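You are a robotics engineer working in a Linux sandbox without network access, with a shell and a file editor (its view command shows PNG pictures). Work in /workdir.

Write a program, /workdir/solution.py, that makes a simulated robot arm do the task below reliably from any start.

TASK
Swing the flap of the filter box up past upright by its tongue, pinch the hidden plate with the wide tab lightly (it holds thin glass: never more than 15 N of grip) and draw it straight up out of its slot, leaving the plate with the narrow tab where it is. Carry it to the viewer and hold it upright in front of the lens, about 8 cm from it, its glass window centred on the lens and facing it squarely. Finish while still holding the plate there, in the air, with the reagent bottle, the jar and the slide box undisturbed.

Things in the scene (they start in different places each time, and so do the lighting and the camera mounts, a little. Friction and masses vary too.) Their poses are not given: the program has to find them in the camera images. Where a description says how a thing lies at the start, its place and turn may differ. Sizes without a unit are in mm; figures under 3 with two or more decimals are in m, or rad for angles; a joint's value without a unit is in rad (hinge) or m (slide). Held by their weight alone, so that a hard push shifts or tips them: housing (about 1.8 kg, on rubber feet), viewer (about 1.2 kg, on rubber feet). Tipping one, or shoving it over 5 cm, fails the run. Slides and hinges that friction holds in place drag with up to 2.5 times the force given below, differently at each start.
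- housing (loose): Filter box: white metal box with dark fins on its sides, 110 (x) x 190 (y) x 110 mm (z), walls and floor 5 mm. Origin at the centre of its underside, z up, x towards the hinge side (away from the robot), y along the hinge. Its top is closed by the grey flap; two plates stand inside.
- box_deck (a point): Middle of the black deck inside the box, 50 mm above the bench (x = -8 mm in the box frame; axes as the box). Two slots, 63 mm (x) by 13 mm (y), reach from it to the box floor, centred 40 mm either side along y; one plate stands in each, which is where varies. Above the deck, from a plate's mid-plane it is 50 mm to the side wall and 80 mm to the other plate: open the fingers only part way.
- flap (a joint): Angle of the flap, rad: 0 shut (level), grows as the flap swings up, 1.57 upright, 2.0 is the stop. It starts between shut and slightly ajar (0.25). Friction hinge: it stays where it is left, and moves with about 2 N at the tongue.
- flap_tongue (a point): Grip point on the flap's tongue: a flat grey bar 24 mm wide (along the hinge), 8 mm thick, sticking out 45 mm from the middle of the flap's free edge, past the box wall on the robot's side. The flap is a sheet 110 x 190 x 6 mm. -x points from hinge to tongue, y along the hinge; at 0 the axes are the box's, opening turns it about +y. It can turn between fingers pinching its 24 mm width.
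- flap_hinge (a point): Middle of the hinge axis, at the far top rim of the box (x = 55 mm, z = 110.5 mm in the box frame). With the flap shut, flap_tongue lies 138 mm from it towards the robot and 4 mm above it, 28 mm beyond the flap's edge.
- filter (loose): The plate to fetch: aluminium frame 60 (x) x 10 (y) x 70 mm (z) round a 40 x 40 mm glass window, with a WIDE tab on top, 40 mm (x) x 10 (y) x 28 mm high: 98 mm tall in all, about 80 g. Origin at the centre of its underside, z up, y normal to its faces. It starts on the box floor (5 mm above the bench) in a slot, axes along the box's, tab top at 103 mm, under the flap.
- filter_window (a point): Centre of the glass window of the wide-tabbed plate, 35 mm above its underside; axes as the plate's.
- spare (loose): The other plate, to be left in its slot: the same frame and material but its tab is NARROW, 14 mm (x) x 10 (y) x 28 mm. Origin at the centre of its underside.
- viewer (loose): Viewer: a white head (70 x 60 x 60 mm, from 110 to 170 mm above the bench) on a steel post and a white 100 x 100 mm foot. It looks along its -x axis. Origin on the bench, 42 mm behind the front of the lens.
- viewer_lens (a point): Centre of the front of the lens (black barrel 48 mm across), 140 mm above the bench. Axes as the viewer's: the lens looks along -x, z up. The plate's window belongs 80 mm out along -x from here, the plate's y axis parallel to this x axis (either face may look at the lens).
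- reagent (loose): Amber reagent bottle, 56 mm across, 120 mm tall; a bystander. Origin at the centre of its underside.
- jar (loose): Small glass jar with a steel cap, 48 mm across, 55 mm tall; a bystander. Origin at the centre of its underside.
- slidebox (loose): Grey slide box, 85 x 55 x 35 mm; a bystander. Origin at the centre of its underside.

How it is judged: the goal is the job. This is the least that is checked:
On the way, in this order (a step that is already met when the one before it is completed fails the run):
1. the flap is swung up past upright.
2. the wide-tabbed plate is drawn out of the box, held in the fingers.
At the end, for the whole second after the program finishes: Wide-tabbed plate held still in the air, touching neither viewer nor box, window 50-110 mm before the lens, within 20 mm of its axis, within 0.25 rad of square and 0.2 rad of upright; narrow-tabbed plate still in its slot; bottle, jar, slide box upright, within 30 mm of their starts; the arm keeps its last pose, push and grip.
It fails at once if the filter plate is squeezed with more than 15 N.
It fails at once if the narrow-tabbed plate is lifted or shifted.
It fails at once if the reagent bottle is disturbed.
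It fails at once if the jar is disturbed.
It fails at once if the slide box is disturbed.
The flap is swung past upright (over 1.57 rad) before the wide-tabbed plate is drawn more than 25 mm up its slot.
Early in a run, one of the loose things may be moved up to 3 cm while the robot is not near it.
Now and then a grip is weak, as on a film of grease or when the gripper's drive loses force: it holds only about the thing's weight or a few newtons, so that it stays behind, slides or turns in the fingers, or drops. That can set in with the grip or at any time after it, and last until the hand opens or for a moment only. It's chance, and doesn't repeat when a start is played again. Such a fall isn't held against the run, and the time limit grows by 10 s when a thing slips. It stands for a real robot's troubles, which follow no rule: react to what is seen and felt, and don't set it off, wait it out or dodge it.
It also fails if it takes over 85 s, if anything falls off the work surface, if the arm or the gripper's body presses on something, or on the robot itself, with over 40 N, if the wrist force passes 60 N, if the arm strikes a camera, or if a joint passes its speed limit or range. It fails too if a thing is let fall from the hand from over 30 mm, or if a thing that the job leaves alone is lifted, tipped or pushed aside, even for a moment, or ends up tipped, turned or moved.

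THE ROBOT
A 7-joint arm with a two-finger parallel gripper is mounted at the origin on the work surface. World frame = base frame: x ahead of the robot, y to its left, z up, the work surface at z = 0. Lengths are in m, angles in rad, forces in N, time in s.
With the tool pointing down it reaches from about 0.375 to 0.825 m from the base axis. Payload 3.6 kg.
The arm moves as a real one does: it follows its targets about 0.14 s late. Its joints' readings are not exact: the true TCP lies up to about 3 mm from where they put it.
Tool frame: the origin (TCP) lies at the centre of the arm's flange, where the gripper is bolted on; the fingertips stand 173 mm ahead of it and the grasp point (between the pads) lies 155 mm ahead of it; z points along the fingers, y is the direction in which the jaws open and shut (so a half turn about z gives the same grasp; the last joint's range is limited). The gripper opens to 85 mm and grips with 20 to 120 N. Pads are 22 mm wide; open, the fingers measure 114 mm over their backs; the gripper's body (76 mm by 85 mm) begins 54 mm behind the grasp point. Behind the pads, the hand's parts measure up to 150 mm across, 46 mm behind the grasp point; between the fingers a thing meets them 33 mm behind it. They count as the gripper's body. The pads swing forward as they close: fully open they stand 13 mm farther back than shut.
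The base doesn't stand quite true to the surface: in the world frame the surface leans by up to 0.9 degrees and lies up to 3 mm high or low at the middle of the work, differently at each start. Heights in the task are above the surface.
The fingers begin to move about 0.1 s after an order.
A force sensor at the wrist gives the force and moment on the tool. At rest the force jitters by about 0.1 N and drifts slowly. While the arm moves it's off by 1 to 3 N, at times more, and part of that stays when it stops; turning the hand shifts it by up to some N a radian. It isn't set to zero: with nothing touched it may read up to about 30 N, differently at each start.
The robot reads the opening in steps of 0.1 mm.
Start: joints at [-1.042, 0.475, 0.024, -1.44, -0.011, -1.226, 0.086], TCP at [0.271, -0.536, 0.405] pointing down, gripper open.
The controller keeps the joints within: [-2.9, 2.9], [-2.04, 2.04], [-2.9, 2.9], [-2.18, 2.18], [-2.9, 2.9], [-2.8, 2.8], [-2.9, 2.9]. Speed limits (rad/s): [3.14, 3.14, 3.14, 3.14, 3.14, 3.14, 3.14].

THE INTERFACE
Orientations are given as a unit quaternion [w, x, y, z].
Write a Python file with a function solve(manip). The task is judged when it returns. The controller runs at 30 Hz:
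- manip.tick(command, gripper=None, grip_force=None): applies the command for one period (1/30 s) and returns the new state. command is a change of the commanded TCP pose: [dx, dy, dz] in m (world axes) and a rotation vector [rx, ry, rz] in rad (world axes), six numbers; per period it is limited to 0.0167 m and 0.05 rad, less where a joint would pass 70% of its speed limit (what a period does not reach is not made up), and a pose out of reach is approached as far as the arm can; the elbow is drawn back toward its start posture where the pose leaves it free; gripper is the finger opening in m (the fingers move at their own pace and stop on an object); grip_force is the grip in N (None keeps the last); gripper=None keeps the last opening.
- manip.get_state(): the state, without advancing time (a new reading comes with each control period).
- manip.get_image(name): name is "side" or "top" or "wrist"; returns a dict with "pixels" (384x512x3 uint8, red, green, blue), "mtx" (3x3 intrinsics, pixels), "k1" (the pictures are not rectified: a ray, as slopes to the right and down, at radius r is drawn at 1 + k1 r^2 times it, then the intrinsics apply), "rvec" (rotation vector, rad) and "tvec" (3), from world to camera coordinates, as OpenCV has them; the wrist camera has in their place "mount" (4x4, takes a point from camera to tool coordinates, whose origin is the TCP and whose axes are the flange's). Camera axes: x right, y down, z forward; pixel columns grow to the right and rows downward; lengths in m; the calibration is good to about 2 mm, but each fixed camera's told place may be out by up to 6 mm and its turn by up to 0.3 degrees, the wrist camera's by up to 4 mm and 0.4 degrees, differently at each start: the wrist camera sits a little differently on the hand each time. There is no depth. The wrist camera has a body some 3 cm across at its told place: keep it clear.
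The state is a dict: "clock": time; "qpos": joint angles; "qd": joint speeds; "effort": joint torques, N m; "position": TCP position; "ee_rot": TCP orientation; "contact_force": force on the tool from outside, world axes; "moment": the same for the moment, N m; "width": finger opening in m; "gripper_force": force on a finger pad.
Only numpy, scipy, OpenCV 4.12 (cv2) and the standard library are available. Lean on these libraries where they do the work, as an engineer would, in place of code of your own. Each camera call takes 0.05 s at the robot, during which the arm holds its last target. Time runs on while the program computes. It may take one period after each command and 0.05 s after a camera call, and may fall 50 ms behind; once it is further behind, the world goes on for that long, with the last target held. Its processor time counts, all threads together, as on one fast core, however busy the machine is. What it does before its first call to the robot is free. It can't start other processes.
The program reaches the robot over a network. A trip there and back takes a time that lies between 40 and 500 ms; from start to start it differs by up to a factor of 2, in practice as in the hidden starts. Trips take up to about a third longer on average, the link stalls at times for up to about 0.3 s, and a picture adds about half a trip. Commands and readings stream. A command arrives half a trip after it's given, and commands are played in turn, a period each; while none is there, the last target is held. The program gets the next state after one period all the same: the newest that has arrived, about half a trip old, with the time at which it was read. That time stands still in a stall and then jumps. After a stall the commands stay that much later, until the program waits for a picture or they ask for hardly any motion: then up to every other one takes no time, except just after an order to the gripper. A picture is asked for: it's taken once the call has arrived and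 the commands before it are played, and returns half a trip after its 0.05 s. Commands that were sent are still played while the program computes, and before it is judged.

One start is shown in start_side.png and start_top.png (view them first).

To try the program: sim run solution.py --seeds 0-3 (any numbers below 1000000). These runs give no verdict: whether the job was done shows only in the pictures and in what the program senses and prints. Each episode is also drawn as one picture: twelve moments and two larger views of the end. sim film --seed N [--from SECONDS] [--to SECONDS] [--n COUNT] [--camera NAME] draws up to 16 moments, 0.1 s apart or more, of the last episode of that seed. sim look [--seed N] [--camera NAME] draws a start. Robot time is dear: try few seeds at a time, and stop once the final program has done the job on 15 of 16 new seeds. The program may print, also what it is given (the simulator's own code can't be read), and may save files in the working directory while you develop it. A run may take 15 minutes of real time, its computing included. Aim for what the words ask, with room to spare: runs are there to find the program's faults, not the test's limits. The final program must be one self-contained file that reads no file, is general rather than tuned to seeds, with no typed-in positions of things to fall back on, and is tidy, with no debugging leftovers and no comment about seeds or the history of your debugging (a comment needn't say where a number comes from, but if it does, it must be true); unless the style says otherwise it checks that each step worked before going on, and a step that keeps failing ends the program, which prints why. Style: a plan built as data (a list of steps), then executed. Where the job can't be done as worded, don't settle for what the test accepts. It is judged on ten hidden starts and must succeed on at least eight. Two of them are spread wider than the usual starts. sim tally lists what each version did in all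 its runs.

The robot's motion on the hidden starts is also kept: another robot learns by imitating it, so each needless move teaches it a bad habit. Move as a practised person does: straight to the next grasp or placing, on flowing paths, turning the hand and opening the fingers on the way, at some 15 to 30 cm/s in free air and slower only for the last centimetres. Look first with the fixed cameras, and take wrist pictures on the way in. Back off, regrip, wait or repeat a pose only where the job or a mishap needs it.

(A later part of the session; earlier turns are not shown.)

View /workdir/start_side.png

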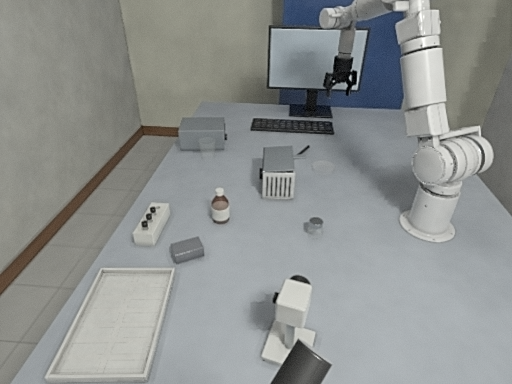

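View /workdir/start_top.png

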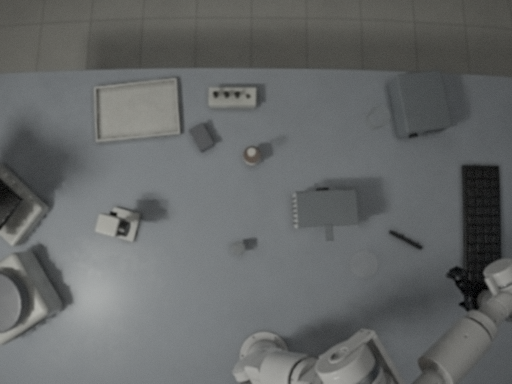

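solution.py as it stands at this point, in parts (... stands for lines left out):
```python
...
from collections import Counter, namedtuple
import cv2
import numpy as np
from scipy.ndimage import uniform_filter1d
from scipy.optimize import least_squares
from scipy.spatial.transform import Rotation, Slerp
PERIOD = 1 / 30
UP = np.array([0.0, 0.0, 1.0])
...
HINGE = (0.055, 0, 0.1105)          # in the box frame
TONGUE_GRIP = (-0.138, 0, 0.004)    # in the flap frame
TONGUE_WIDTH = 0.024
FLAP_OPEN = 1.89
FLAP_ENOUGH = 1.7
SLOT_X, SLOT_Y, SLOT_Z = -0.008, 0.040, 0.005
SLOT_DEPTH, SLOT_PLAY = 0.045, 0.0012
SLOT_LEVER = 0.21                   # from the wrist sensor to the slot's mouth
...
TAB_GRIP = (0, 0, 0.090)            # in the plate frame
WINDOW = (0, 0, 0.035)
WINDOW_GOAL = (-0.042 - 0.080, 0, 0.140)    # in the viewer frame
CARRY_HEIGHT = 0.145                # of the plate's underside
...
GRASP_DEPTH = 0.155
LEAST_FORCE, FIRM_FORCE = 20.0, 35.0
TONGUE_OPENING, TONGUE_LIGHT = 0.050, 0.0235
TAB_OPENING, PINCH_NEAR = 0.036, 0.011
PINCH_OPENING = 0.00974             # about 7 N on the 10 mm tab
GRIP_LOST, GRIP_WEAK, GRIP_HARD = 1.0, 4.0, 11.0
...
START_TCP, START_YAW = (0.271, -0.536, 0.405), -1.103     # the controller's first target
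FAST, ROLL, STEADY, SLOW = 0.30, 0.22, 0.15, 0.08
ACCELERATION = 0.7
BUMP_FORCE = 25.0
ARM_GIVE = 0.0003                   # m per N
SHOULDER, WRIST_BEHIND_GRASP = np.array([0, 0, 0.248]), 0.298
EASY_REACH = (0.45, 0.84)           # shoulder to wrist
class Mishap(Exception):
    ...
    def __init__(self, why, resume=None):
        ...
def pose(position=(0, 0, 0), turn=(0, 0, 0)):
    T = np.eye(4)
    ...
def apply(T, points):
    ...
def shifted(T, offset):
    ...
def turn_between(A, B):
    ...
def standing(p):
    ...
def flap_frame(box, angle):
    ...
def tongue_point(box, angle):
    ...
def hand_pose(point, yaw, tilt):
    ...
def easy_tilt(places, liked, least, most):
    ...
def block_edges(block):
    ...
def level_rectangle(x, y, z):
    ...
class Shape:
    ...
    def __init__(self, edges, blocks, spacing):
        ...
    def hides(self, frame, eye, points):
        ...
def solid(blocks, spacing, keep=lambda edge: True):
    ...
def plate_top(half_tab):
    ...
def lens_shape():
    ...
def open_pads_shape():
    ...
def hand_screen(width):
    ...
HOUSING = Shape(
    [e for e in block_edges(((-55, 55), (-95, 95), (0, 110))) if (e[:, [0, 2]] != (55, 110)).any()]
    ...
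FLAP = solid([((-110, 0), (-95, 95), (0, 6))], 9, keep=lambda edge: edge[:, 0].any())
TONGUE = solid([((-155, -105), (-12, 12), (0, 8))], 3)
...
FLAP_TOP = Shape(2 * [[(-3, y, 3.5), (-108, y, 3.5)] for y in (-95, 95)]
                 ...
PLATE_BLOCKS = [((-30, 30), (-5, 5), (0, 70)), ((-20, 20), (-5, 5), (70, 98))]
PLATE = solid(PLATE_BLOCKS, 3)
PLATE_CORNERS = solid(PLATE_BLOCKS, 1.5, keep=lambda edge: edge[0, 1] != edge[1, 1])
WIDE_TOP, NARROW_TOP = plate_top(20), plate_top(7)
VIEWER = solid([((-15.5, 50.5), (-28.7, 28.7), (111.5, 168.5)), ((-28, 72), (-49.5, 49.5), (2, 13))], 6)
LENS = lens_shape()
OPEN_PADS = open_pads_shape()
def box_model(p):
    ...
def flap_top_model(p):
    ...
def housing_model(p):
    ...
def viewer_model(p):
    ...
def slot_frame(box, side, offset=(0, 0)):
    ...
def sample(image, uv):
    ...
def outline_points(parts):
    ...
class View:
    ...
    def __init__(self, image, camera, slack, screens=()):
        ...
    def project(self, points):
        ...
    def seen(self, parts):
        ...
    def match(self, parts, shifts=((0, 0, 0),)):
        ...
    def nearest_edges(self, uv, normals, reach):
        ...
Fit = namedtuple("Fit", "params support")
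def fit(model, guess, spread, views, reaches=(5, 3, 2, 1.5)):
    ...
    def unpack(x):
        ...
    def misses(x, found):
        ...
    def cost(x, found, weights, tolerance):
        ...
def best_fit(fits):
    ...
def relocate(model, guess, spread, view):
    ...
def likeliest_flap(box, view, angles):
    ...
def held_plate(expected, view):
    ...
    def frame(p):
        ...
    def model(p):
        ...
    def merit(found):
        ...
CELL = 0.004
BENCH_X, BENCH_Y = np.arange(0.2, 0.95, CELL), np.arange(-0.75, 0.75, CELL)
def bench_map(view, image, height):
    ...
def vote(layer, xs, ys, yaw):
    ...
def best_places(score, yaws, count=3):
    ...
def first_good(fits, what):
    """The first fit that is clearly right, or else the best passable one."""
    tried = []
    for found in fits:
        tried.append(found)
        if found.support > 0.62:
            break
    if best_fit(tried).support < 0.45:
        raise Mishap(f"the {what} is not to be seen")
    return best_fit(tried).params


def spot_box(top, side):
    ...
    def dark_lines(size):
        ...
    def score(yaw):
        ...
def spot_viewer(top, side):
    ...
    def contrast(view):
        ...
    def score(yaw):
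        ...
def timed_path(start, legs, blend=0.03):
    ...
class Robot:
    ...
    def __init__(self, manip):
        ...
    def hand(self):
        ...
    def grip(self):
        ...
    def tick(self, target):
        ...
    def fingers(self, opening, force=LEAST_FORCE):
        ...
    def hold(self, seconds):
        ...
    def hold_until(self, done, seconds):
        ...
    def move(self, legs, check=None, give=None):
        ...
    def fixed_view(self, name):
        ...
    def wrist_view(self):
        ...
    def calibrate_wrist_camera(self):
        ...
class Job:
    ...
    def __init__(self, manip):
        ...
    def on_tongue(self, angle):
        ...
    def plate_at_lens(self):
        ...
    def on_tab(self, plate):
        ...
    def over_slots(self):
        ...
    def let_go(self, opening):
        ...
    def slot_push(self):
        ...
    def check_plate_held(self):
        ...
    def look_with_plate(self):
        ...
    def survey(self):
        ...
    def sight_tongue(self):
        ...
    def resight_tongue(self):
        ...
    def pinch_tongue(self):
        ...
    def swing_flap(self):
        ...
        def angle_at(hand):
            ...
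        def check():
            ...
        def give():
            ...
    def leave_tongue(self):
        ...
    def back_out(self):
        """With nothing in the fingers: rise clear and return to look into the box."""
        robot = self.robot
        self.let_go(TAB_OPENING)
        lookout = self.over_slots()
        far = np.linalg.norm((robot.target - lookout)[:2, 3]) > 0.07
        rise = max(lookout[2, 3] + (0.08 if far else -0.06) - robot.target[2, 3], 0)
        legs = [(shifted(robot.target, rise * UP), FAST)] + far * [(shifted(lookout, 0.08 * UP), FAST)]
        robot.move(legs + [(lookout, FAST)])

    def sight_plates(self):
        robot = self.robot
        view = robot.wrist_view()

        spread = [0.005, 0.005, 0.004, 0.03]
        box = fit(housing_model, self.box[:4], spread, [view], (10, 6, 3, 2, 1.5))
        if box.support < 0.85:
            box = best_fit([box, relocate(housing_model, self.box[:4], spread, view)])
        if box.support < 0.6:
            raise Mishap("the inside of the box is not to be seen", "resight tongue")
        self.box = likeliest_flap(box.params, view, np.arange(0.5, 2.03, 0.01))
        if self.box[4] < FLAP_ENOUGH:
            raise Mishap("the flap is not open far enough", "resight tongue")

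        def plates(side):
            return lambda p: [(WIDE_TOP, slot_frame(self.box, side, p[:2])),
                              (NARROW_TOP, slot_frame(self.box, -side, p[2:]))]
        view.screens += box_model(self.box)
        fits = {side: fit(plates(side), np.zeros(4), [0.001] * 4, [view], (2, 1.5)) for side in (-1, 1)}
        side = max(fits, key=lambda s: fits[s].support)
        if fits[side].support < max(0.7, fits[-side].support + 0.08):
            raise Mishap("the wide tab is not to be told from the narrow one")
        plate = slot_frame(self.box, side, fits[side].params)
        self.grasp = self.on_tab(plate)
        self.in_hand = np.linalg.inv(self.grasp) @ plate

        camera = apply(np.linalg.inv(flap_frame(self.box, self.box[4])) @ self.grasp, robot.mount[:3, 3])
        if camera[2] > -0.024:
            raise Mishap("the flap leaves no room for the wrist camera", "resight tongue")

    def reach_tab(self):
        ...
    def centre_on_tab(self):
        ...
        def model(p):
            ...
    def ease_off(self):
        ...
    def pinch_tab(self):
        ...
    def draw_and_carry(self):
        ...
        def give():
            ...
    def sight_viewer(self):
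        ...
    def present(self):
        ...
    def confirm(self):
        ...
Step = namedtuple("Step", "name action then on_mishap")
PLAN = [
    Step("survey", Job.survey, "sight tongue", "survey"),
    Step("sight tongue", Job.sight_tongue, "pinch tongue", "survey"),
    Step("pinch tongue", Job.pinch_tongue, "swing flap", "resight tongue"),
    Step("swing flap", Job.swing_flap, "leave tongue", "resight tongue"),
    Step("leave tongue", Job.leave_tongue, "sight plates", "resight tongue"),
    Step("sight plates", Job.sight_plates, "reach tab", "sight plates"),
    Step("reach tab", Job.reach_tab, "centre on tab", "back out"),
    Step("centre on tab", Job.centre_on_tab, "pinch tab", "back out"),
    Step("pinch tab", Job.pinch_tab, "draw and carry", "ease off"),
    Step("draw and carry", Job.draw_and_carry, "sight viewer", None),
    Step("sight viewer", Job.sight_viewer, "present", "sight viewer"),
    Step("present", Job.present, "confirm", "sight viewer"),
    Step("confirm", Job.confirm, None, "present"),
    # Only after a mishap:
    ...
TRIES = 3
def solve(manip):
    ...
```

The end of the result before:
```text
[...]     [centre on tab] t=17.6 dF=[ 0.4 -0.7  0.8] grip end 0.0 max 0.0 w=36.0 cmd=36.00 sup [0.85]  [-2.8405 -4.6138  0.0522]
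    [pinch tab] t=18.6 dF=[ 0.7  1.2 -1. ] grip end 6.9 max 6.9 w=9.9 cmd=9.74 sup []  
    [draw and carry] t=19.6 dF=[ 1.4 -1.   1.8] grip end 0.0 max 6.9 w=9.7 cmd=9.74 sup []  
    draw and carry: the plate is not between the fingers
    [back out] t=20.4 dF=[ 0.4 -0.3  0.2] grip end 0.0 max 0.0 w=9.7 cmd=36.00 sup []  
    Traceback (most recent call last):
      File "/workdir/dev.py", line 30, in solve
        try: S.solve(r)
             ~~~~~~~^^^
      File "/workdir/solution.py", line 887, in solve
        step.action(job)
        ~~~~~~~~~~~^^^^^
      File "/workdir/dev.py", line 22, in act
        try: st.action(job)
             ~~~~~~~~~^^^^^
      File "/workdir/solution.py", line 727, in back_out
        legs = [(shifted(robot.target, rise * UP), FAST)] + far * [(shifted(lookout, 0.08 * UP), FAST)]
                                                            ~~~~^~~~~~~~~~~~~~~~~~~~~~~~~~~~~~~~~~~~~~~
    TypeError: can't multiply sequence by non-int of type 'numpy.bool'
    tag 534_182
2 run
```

```bash
cd /workdir; python3 - <<'E'
s=open('solution.py').read()
def between(a,b,new):
    global s
    i=s.index(a); j=s.index(b,i); s=s[:i]+new+s[j:]
between("        far = np.linalg","    def sight_plates",'''        if np.linalg.norm((robot.target - lookout)[:2, 3]) < 0.07:
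            height, over_flap = lookout[2, 3] - 0.07, []
        else:
            height, over_flap = lookout[2, 3] + 0.08, [(shifted(lookout, 0.08 * UP), FAST)]
        clear = shifted(robot.target, max(height - robot.target[2, 3], 0) * UP)
        robot.move([(clear, FAST), *over_flap, (lookout, FAST)])

''')
s=s.replace("found.support > 0.62","found.support > 0.68")
open('solution.py','w').write(s)
E
wc solution.py; awk 'length>112{print FILENAME": "FNR": "length}' solution.py; sed -n 1,60p solution.py; sed -n '/^# -* the robot/,$p' solution.py
```

```text
  900  4847 40278 solution.py
solution.py: 775: 117
solution.py: 824: 118
"""Open the filter box, draw the wide-tabbed plate and hold it before the viewer's lens.

Things are found by fitting their outlines to the pictures: roughly with the fixed
cameras, then closely with the wrist camera on the way in. The job is the list PLAN.

The gripper's lowest force setting (20 N) is more than the plate bears, so the plate is
pinched by position: the fingers are told to close only a little past its thickness.
"""
from collections import Counter, namedtuple

import cv2
import numpy as np
from scipy.ndimage import uniform_filter1d
from scipy.optimize import least_squares
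from scipy.spatial.transform import Rotation, Slerp

PERIOD = 1 / 30
UP = np.array([0.0, 0.0, 1.0])

# Box and flap
HINGE = (0.055, 0, 0.1105)          # in the box frame
TONGUE_GRIP = (-0.138, 0, 0.004)    # in the flap frame
TONGUE_WIDTH = 0.024
FLAP_OPEN = 1.89
FLAP_ENOUGH = 1.7
SLOT_X, SLOT_Y, SLOT_Z = -0.008, 0.040, 0.005
SLOT_DEPTH, SLOT_PLAY = 0.045, 0.0012
SLOT_LEVER = 0.21                   # from the wrist sensor to the slot's mouth

# Plate and viewer
TAB_GRIP = (0, 0, 0.090)            # in the plate frame
WINDOW = (0, 0, 0.035)
WINDOW_GOAL = (-0.042 - 0.080, 0, 0.140)    # in the viewer frame
CARRY_HEIGHT = 0.145                # of the plate's underside

# Gripper
GRASP_DEPTH = 0.155
LEAST_FORCE, FIRM_FORCE = 20.0, 35.0
TONGUE_OPENING, TONGUE_LIGHT = 0.050, 0.0235
TAB_OPENING, PINCH_NEAR = 0.036, 0.011
PINCH_OPENING = 0.00974             # about 7 N on the 10 mm tab
GRIP_LOST, GRIP_WEAK, GRIP_HARD = 1.0, 4.0, 11.0

# Arm
START_TCP, START_YAW = (0.271, -0.536, 0.405), -1.103     # the controller's first target
FAST, ROLL, STEADY, SLOW = 0.30, 0.22, 0.15, 0.08
ACCELERATION = 0.7
BUMP_FORCE = 25.0
ARM_GIVE = 0.0003                   # m per N
SHOULDER, WRIST_BEHIND_GRASP = np.array([0, 0, 0.248]), 0.298
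EASY_REACH = (0.45, 0.84)           # shoulder to wrist


class Mishap(Exception):
    """A step did not work. `resume` names the step to go on from, if not the plan's usual one."""

    def __init__(self, why, resume=None):
        super().__init__(why)
        self.resume = resume

# ---------------------------------------------------------------- the robot

def timed_path(start, legs, blend=0.03):
    """Poses, a period apart, along legs of (pose, speed), with rounded corners and eased ends."""
    poses = [start] + [goal for goal, _ in legs]
    lengths = [max(np.linalg.norm(b[:3, 3] - a[:3, 3]), 0.25 * np.linalg.norm(turn_between(a, b)),
                   0.75 * np.linalg.norm((b - a)[:3] @ (0, 0, -WRIST_BEHIND_GRASP, 1)), 1e-4)
               for a, b in zip(poses, poses[1:])]
    knots = np.r_[0, np.cumsum(lengths)]
    s, ds = np.linspace(0, knots[-1], int(knots[-1] / 0.001) + 3, retstep=True)
    points = np.column_stack([np.interp(s, knots, [T[k, 3] for T in poses]) for k in range(3)])
    half = min(int(blend / 2 / ds), len(s) - 1)
    padded = np.pad(points, ((half, half), (0, 0)), "reflect", reflect_type="odd")
    points = uniform_filter1d(padded, 2 * half + 1, axis=0)[half:half + len(s)]

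    limit = np.array([speed for _, speed in legs])[np.searchsorted(knots[1:-1], s)]
    bend = np.linalg.norm(np.diff(points, 2, axis=0), axis=1) / ds ** 2
    limit[1:-1] = np.minimum(limit[1:-1], np.sqrt(ACCELERATION / (bend + 1e-6)))
    limit[[0, -1]] = 0
    speed = np.sqrt((limit ** 2 + 2 * ACCELERATION * np.abs(s[:, None] - s)).min(1))
    times = np.r_[0, np.cumsum(2 * ds / (speed[1:] + speed[:-1]))]
    at = uniform_filter1d(np.interp(np.arange(0, times[-1] + 2 * PERIOD, PERIOD), times, s), 3)
    at = np.clip(at, 0, knots[-1])

    turns = Slerp(knots, Rotation.from_matrix([T[:3, :3] for T in poses]))(at).as_rotvec()
    places = np.column_stack([np.interp(at, s, points[:, k]) for k in range(3)])
    return [pose(place, turn) for place, turn in zip(places, turns)]


class Robot:
    """Moves the grasp frame (the tool frame, moved forward to between the pads) and takes pictures."""

    def __init__(self, manip):
        self.manip = manip
        self.state = manip.get_state()
        self.target = hand_pose(START_TCP - GRASP_DEPTH * UP, START_YAW, 0)
        self.free_force = self.state["contact_force"]
        self.mount_error = np.zeros(3)
        self.mount = None
        self.order, self.grip_force = None, LEAST_FORCE

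    @property
    def hand(self):
        turn = Rotation.from_quat(np.roll(self.state["ee_rot"], -1)).as_rotvec()
        return pose(self.state["position"], turn) @ pose(GRASP_DEPTH * UP)

    @property
    def grip(self):
        return self.state["gripper_force"]

    def tick(self, target):
        move = apply(target, -GRASP_DEPTH * UP) - apply(self.target, -GRASP_DEPTH * UP)
        self.state = self.manip.tick(np.r_[move, turn_between(self.target, target)],
                                     gripper=self.order, grip_force=self.grip_force)
        self.target, self.order = target, None

    def fingers(self, opening, force=LEAST_FORCE):
        """Give the gripper an order; it goes out with the next command."""
        self.order, self.grip_force = opening, force

    def hold(self, seconds):
        for _ in range(round(seconds / PERIOD)):
            self.tick(self.target)

    def hold_until(self, done, seconds):
        for _ in range(round(seconds / PERIOD)):
            if done():
                return True
            self.tick(self.target)
        return False

    def move(self, legs, check=None, give=None):
        """Follow the legs, shifted by the sum of what `give` returns each period.

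        Stops at a bump, or when `check` raises.
        """
        offset = np.zeros(3)
        for target in timed_path(self.target, legs):
            self.tick(shifted(target, offset))
            if np.linalg.norm(self.state["contact_force"] - self.free_force) > BUMP_FORCE:
                raise Mishap("the hand met something hard")
            if check:
                check()
            if give:
                offset = offset + give()

    def fixed_view(self, name):
        image = self.manip.get_image(name)
        return View(image, np.linalg.inv(pose(image["tvec"], image["rvec"])), 1.5)

    def wrist_view(self):
        self.hold(0.17)
        image = self.manip.get_image("wrist")
        self.state = self.manip.get_state()
        self.free_force = self.state["contact_force"]
        self.mount = pose(-GRASP_DEPTH * UP - self.mount_error) @ image["mount"]
        view = View(image, self.hand @ self.mount, 0.05, [(hand_screen(self.state["width"]), self.hand)])
        if np.linalg.norm(self.hand[:3, 3] - self.target[:3, 3]) > 0.012:
            # Commands are increments, and what the controller could not reach is not made up.
            self.hold(0.7)
            self.target = self.hand
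        return view

    def calibrate_wrist_camera(self):
        """Find how the camera sits on the hand from where it sees the open pads."""
        image = self.manip.get_image("wrist")
        found = fit(lambda p: [(OPEN_PADS, pose(p))], np.zeros(3), [0.004] * 3,
                    [View(image, image["mount"], 0.05)], (14, 8, 4, 2, 1.5))
        if found.support > 0.7:
            self.mount_error = found.params


# ---------------------------------------------------------------- the steps

class Job:
    """The steps of the task, and what has been learnt about the scene."""

    def __init__(self, manip):
        self.robot = Robot(manip)
        self.box = None         # x, y, z, yaw, flap angle
        self.viewer = None      # x, y, z, yaw
        self.grasp = None       # the hand's pose on the tab
        self.in_hand = None     # the plate's pose in the grasp frame
        self.free_moment = None

    def on_tongue(self, angle):
        """The hand's pose on the tongue with the flap at `angle`.

        Near upright, a plain push on the tongue would rock the box over its far edge. So the
        hand first leans back as far as is easy, and then rolls over with the flap, which lets
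        the pads carry the hinge's friction as a torque.
        """
        yaw, point = self.box[3], tongue_point(self.box, angle)
        leaning = easy_tilt([(point, yaw)], 0.1 + 0.5 * angle, -0.3, 0.65)
        last = easy_tilt([(tongue_point(self.box, FLAP_OPEN), yaw)], -0.4, -0.4, 0.4)
        rolling = last + 1.35 * (FLAP_OPEN - angle)
        return hand_pose(point, yaw, -0.05 * np.logaddexp(-leaning / 0.05, -rolling / 0.05))

    def plate_at_lens(self):
        """Where the plate belongs, turned whichever way round is nearer to how it stood."""
        quarter = -np.copysign(np.pi / 2, np.sin(self.viewer[3] - self.box[3]))
        return standing(self.viewer) @ pose(WINDOW_GOAL, (0, 0, quarter)) @ pose(-np.array(WINDOW))

    def on_tab(self, plate):
        """The hand's pose on the tab. Leaning it keeps the wrist camera away from the flap."""
        frames = (plate, self.plate_at_lens())
        places = [(apply(T, TAB_GRIP), np.arctan2(T[1, 0], T[0, 0])) for T in frames]
        return hand_pose(*places[0], easy_tilt(places, 0.15, 0.05, 0.3))

    def over_slots(self):
        return self.on_tab(slot_frame(self.box, 0)) @ pose((-0.005, 0, -0.135))

    def let_go(self, opening):
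        self.robot.fingers(opening)
        if self.robot.state["width"] < opening - 0.005:
            self.robot.hold(0.25)

    def slot_push(self):
        """The slot's force on the plate along the jaws. The wrist's moment shows it most cleanly."""
        moment = self.robot.state["moment"] - self.free_moment
        return -(moment @ self.grasp[:3, 0]) / SLOT_LEVER

    def check_plate_held(self):
        """A weak grip may still hold, so the plate counts as lost only once the gap has closed."""
        if self.robot.grip < GRIP_LOST and self.robot.state["width"] < PINCH_OPENING + 1e-4:
            raise Mishap("the plate is not between the fingers", "back out")

    def look_with_plate(self):
        """Take a wrist picture, and note from it how the plate now sits in the fingers."""
        robot = self.robot
        view = robot.wrist_view()
        self.check_plate_held()
        fingers, view.screens = view.screens, []
        plate = held_plate(robot.hand @ self.in_hand, view)
        if plate is not None:
            self.in_hand = np.linalg.inv(robot.hand) @ plate
        view.screens = fingers + [(PLATE, robot.hand @ self.in_hand)]
        return view

    def survey(self):
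        views = [self.robot.fixed_view(name) for name in ("top", "side")]
        self.robot.calibrate_wrist_camera()
        spread, reaches = [0.02, 0.02, 0.004, 0.1], (4, 3, 1.5)
        self.box = first_good((best_fit(fit(box_model, [*place, angle], spread + [0.1], views, reaches)
                                        for angle in (0.03, 0.12, 0.21))
                               for place in spot_box(*views)), "box")
        self.viewer = first_good((fit(viewer_model, place, spread, views, reaches)
                                  for place in spot_viewer(*views)), "viewer")

    def sight_tongue(self):
        robot = self.robot
        robot.fingers(TONGUE_OPENING)
        robot.move([(self.on_tongue(self.box[4]) @ pose(-0.11 * UP), FAST)])
        found = relocate(flap_top_model, self.box, [0.01, 0.01, 0.01, 0.05, 0.15], robot.wrist_view())
        if found.support < 0.6:
            raise Mishap("the wrist camera does not make out the flap")
        self.box = found.params

    def resight_tongue(self):
        """After a slip: rise clear, and see at what angle the flap was left."""
        robot = self.robot
        self.let_go(TONGUE_OPENING)
        above = self.on_tongue(self.box[4]) @ pose(-0.11 * UP)
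        clear = shifted(robot.target, max(above[2, 3] - robot.target[2, 3], 0.03) * UP)
        robot.move([(clear, FAST), (above, FAST)])
        views = [robot.wrist_view(), robot.fixed_view("side")]
        spread = [0.005, 0.005, 0.002, 0.03, 0.05]
        guesses = [likeliest_flap(self.box, view, np.arange(0, 2.01, 0.02)) for view in views]
        guesses += [relocate(box_model, p, spread, views[0]).params for p in guesses]
        found = best_fit(fit(box_model, p, spread, views) for p in guesses)
        if found.params[4] < 0.5:
            found = fit(flap_top_model, found.params, spread, views[:1])
        if found.support < 0.4:
            raise Mishap("the flap is not to be made out")
        self.box = found.params

    def pinch_tongue(self):
        robot = self.robot
        grasp = self.on_tongue(self.box[4])
        robot.move([(grasp @ pose(-0.04 * UP), FAST), (grasp @ pose(-0.012 * UP), STEADY), (grasp, SLOW)])
        robot.fingers(TONGUE_LIGHT)
        if not robot.hold_until(lambda: robot.grip > GRIP_WEAK and robot.state["width"] < TONGUE_WIDTH, 1.3):
            raise Mishap("the fingers have no hold on the tongue")

    def swing_flap(self):
        """A light grip lets the tongue turn between the pads; a firm one takes over for the roll."""
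        robot = self.robot
        poses = [self.on_tongue(a) for a in np.linspace(self.box[4], FLAP_OPEN, 30)[1:]]
        to_hinge = np.linalg.inv(flap_frame(self.box, 0))

        def angle_at(hand):
            x, _, z = apply(to_hinge, hand[:3, 3])
            return np.arctan2(z, -x)
        firm_from = angle_at(max(poses, key=lambda T: angle_at(T) + np.arcsin((to_hinge @ T)[0, 2])))

        def check():
            if robot.grip < GRIP_LOST or robot.state["width"] < TONGUE_WIDTH - 0.004:
                raise Mishap("the tongue slipped from the fingers")
            self.box[4] = angle_at(robot.hand)
            if angle_at(robot.target) > firm_from and robot.grip_force != FIRM_FORCE:
                robot.fingers(TONGUE_WIDTH - 0.005, FIRM_FORCE)

        def give():
            """Yield to any pull that is not along the arc, so that the box stays put."""
            push = robot.state["contact_force"] - robot.free_force
            along = flap_frame(self.box, self.box[4])[:3, 2]
            push = push - (push @ along) * along
            return np.clip(0.0005 * (push - np.clip(push, -2, 2)), -0.006, 0.006) * PERIOD
        robot.move([(T, STEADY if angle_at(T) < firm_from else ROLL) for T in poses], check, give)
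        self.box[4] = FLAP_OPEN

    def leave_tongue(self):
        self.let_go(TONGUE_OPENING)
        off_tongue = shifted(self.robot.target, standing(self.box)[:3, :3] @ (-0.025, 0, 0.03))
        self.robot.move([(off_tongue, FAST), (self.over_slots(), FAST)])

    def back_out(self):
        """With nothing in the fingers: rise clear and return to look into the box."""
        robot = self.robot
        self.let_go(TAB_OPENING)
        lookout = self.over_slots()
        if np.linalg.norm((robot.target - lookout)[:2, 3]) < 0.07:
            height, over_flap = lookout[2, 3] - 0.07, []
        else:
            height, over_flap = lookout[2, 3] + 0.08, [(shifted(lookout, 0.08 * UP), FAST)]
        clear = shifted(robot.target, max(height - robot.target[2, 3], 0) * UP)
        robot.move([(clear, FAST), *over_flap, (lookout, FAST)])

    def sight_plates(self):
        robot = self.robot
        view = robot.wrist_view()

        spread = [0.005, 0.005, 0.004, 0.03]
        box = fit(housing_model, self.box[:4], spread, [view], (10, 6, 3, 2, 1.5))
        if box.support < 0.85:
            box = best_fit([box, relocate(housing_model, self.box[:4], spread, view)])
        if box.support < 0.6:
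            raise Mishap("the inside of the box is not to be seen", "resight tongue")
        self.box = likeliest_flap(box.params, view, np.arange(0.5, 2.03, 0.01))
        if self.box[4] < FLAP_ENOUGH:
            raise Mishap("the flap is not open far enough", "resight tongue")

        def plates(side):
            return lambda p: [(WIDE_TOP, slot_frame(self.box, side, p[:2])),
                              (NARROW_TOP, slot_frame(self.box, -side, p[2:]))]
        view.screens += box_model(self.box)
        fits = {side: fit(plates(side), np.zeros(4), [0.001] * 4, [view], (2, 1.5)) for side in (-1, 1)}
        side = max(fits, key=lambda s: fits[s].support)
        if fits[side].support < max(0.7, fits[-side].support + 0.08):
            raise Mishap("the wide tab is not to be told from the narrow one")
        plate = slot_frame(self.box, side, fits[side].params)
        self.grasp = self.on_tab(plate)
        self.in_hand = np.linalg.inv(self.grasp) @ plate

        camera = apply(np.linalg.inv(flap_frame(self.box, self.box[4])) @ self.grasp, robot.mount[:3, 3])
        if camera[2] > -0.024:
            raise Mishap("the flap leaves no room for the wrist camera", "resight tongue")

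    def reach_tab(self):
        robot = self.robot
        robot.fingers(TAB_OPENING)
        robot.move([(shifted(self.grasp, 0.05 * UP), FAST), (shifted(self.grasp, 0.015 * UP), STEADY),
                    (self.grasp, SLOW)])

    def centre_on_tab(self):
        """The arm has a few millimetres of play, so see where the tab really is between the pads."""
        view = self.robot.wrist_view()
        plate = self.grasp @ self.in_hand

        def model(p):
            return [(WIDE_TOP, plate @ pose(p))]
        shifts = np.array([(x, y, 0) for x in np.linspace(-0.004, 0.004, 9) for y in np.linspace(-0.007, 0.007, 29)])
        guess = shifts[view.match(model(np.zeros(3)), shifts @ plate[:3, :3].T).argmax()]
        found = fit(model, guess, [0.002, 0.002, 0.001], [view], (3, 2))
        if found.support < 0.5:
            raise Mishap("the tab is not between the fingers")
        self.grasp = shifted(self.grasp, plate[:3, 1] * found.params[1])

    def ease_off(self):
        self.let_go(TAB_OPENING)

    def pinch_tab(self):
        robot = self.robot
        self.free_moment = robot.state["moment"]
        robot.fingers(PINCH_NEAR)
        robot.move([(self.grasp, SLOW)])
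        robot.hold(0.15)
        robot.fingers(PINCH_OPENING)
        pushes = [0.0]
        for _ in range(40):
            if robot.state["width"] > TAB_OPENING - 0.01:
                self.free_moment = robot.state["moment"]
            elif robot.grip > 0:
                pushes.append(self.slot_push())
            if robot.state["width"] < PINCH_OPENING + 0.0004:
                break
            robot.hold(PERIOD)
        robot.hold(0.15)

        # Bearing on the side of the slot adds to the squeeze. So stay where the plate has
        # drawn the hand, and move off the side that it has touched.
        for _ in range(4):
            push = self.slot_push()
            across = ARM_GIVE * push + SLOT_PLAY * np.clip(np.mean(pushes) + push, -1, 1)
            drawn = (robot.hand[:3, 3] - robot.target[:3, 3]) * (1, 1, 0)
            self.grasp = shifted(robot.target, drawn + across * self.grasp[:3, 1])
            if abs(push) < 2:
                break
            robot.move([(self.grasp, SLOW)])
            robot.hold(0.6)
            pushes = [0.0]
        self.check_plate_held()
        if not GRIP_WEAK < robot.grip < GRIP_HARD:
            raise Mishap(f"the pinch on the tab is {robot.grip:.1f} N")

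    def draw_and_carry(self):
        robot = self.robot
        box = standing(self.box)
        lifted = shifted(self.grasp, (CARRY_HEIGHT - SLOT_Z) * UP)
        lookout = shifted(self.plate_at_lens(), 0.045 * UP) @ np.linalg.inv(self.in_hand)
        legs = [(shifted(self.grasp, 0.003 * UP), SLOW), (shifted(self.grasp, SLOT_DEPTH * UP), SLOW), (lifted, FAST)]
        # Where the straight way would lead through the flap, pass its end first.
        start, end = (apply(np.linalg.inv(box), T[:3, 3]) for T in (lifted, lookout))
        past = np.copysign(0.14, end[1])
        if start[0] + (end[0] - start[0]) * min((past - start[1]) / (end[1] - start[1]), 1) > 0.005:
            legs.append((shifted(lifted, box[:3, 1] * (past - start[1])), FAST))

        def give():
            in_slot = robot.target[2, 3] - self.grasp[2, 3] < SLOT_DEPTH
            push = self.slot_push()
            speed = np.clip(0.0015 * (push - np.clip(push, -0.7, 0.7)), -0.005, 0.005)
            return in_slot * speed * PERIOD * self.grasp[:3, 1]
        robot.move(legs + [(lookout, FAST)], self.check_plate_held, give)

    def sight_viewer(self):
        found = relocate(viewer_model, self.viewer, [0.01, 0.01, 0.001, 0.05], self.look_with_plate())
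        if found.support < 0.45:
            raise Mishap("the wrist camera does not make out the viewer")
        self.viewer = found.params

    def present(self):
        self.robot.move([(self.plate_at_lens() @ np.linalg.inv(self.in_hand), STEADY)], self.check_plate_held)

    def confirm(self):
        self.look_with_plate()
        plate, goal = self.robot.hand @ self.in_hand, self.plate_at_lens()
        miss = np.linalg.norm(apply(plate, WINDOW) - apply(goal, WINDOW))
        turn = np.linalg.norm(turn_between(plate, goal))
        if miss > 0.007 or turn > 0.08:
            raise Mishap(f"the window is {miss * 1000:.0f} mm and {turn:.2f} rad off its place")
        print(f"The window is {miss * 1000:.1f} mm and {turn:.2f} rad off its place; "
              f"the grip is {self.robot.grip:.1f} N.")


Step = namedtuple("Step", "name action then on_mishap")

PLAN = [
    Step("survey", Job.survey, "sight tongue", "survey"),
    Step("sight tongue", Job.sight_tongue, "pinch tongue", "survey"),
    Step("pinch tongue", Job.pinch_tongue, "swing flap", "resight tongue"),
    Step("swing flap", Job.swing_flap, "leave tongue", "resight tongue"),
    Step("leave tongue", Job.leave_tongue, "sight plates", "resight tongue"),
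    Step("sight plates", Job.sight_plates, "reach tab", "sight plates"),
    Step("reach tab", Job.reach_tab, "centre on tab", "back out"),
    Step("centre on tab", Job.centre_on_tab, "pinch tab", "back out"),
    Step("pinch tab", Job.pinch_tab, "draw and carry", "ease off"),
    Step("draw and carry", Job.draw_and_carry, "sight viewer", None),
    Step("sight viewer", Job.sight_viewer, "present", "sight viewer"),
    Step("present", Job.present, "confirm", "sight viewer"),
    Step("confirm", Job.confirm, None, "present"),
    # Only after a mishap:
    Step("resight tongue", Job.resight_tongue, "pinch tongue", "resight tongue"),
    Step("ease off", Job.ease_off, "centre on tab", None),
    Step("back out", Job.back_out, "sight plates", None),
]
TRIES = 3


def solve(manip):
    job = Job(manip)
    steps = {step.name: step for step in PLAN}
    failures = Counter()
    step = PLAN[0]
    while step:
        try:
            step.action(job)
            step = steps.get(step.then)
        except Mishap as mishap:
            failures[step.name] += 1
            print(f"{step.name}: {mishap}")
            resume = mishap.resume or step.on_mishap
            if resume is None or failures[step.name] >= TRIES:
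                print(f"Giving up at '{step.name}' after {failures[step.name]} failure(s).")
                return
            job.robot.hold(0.5)     # let the commands already sent run out
            step = steps[resume]
    print("Done: the plate is held before the lens.")
```

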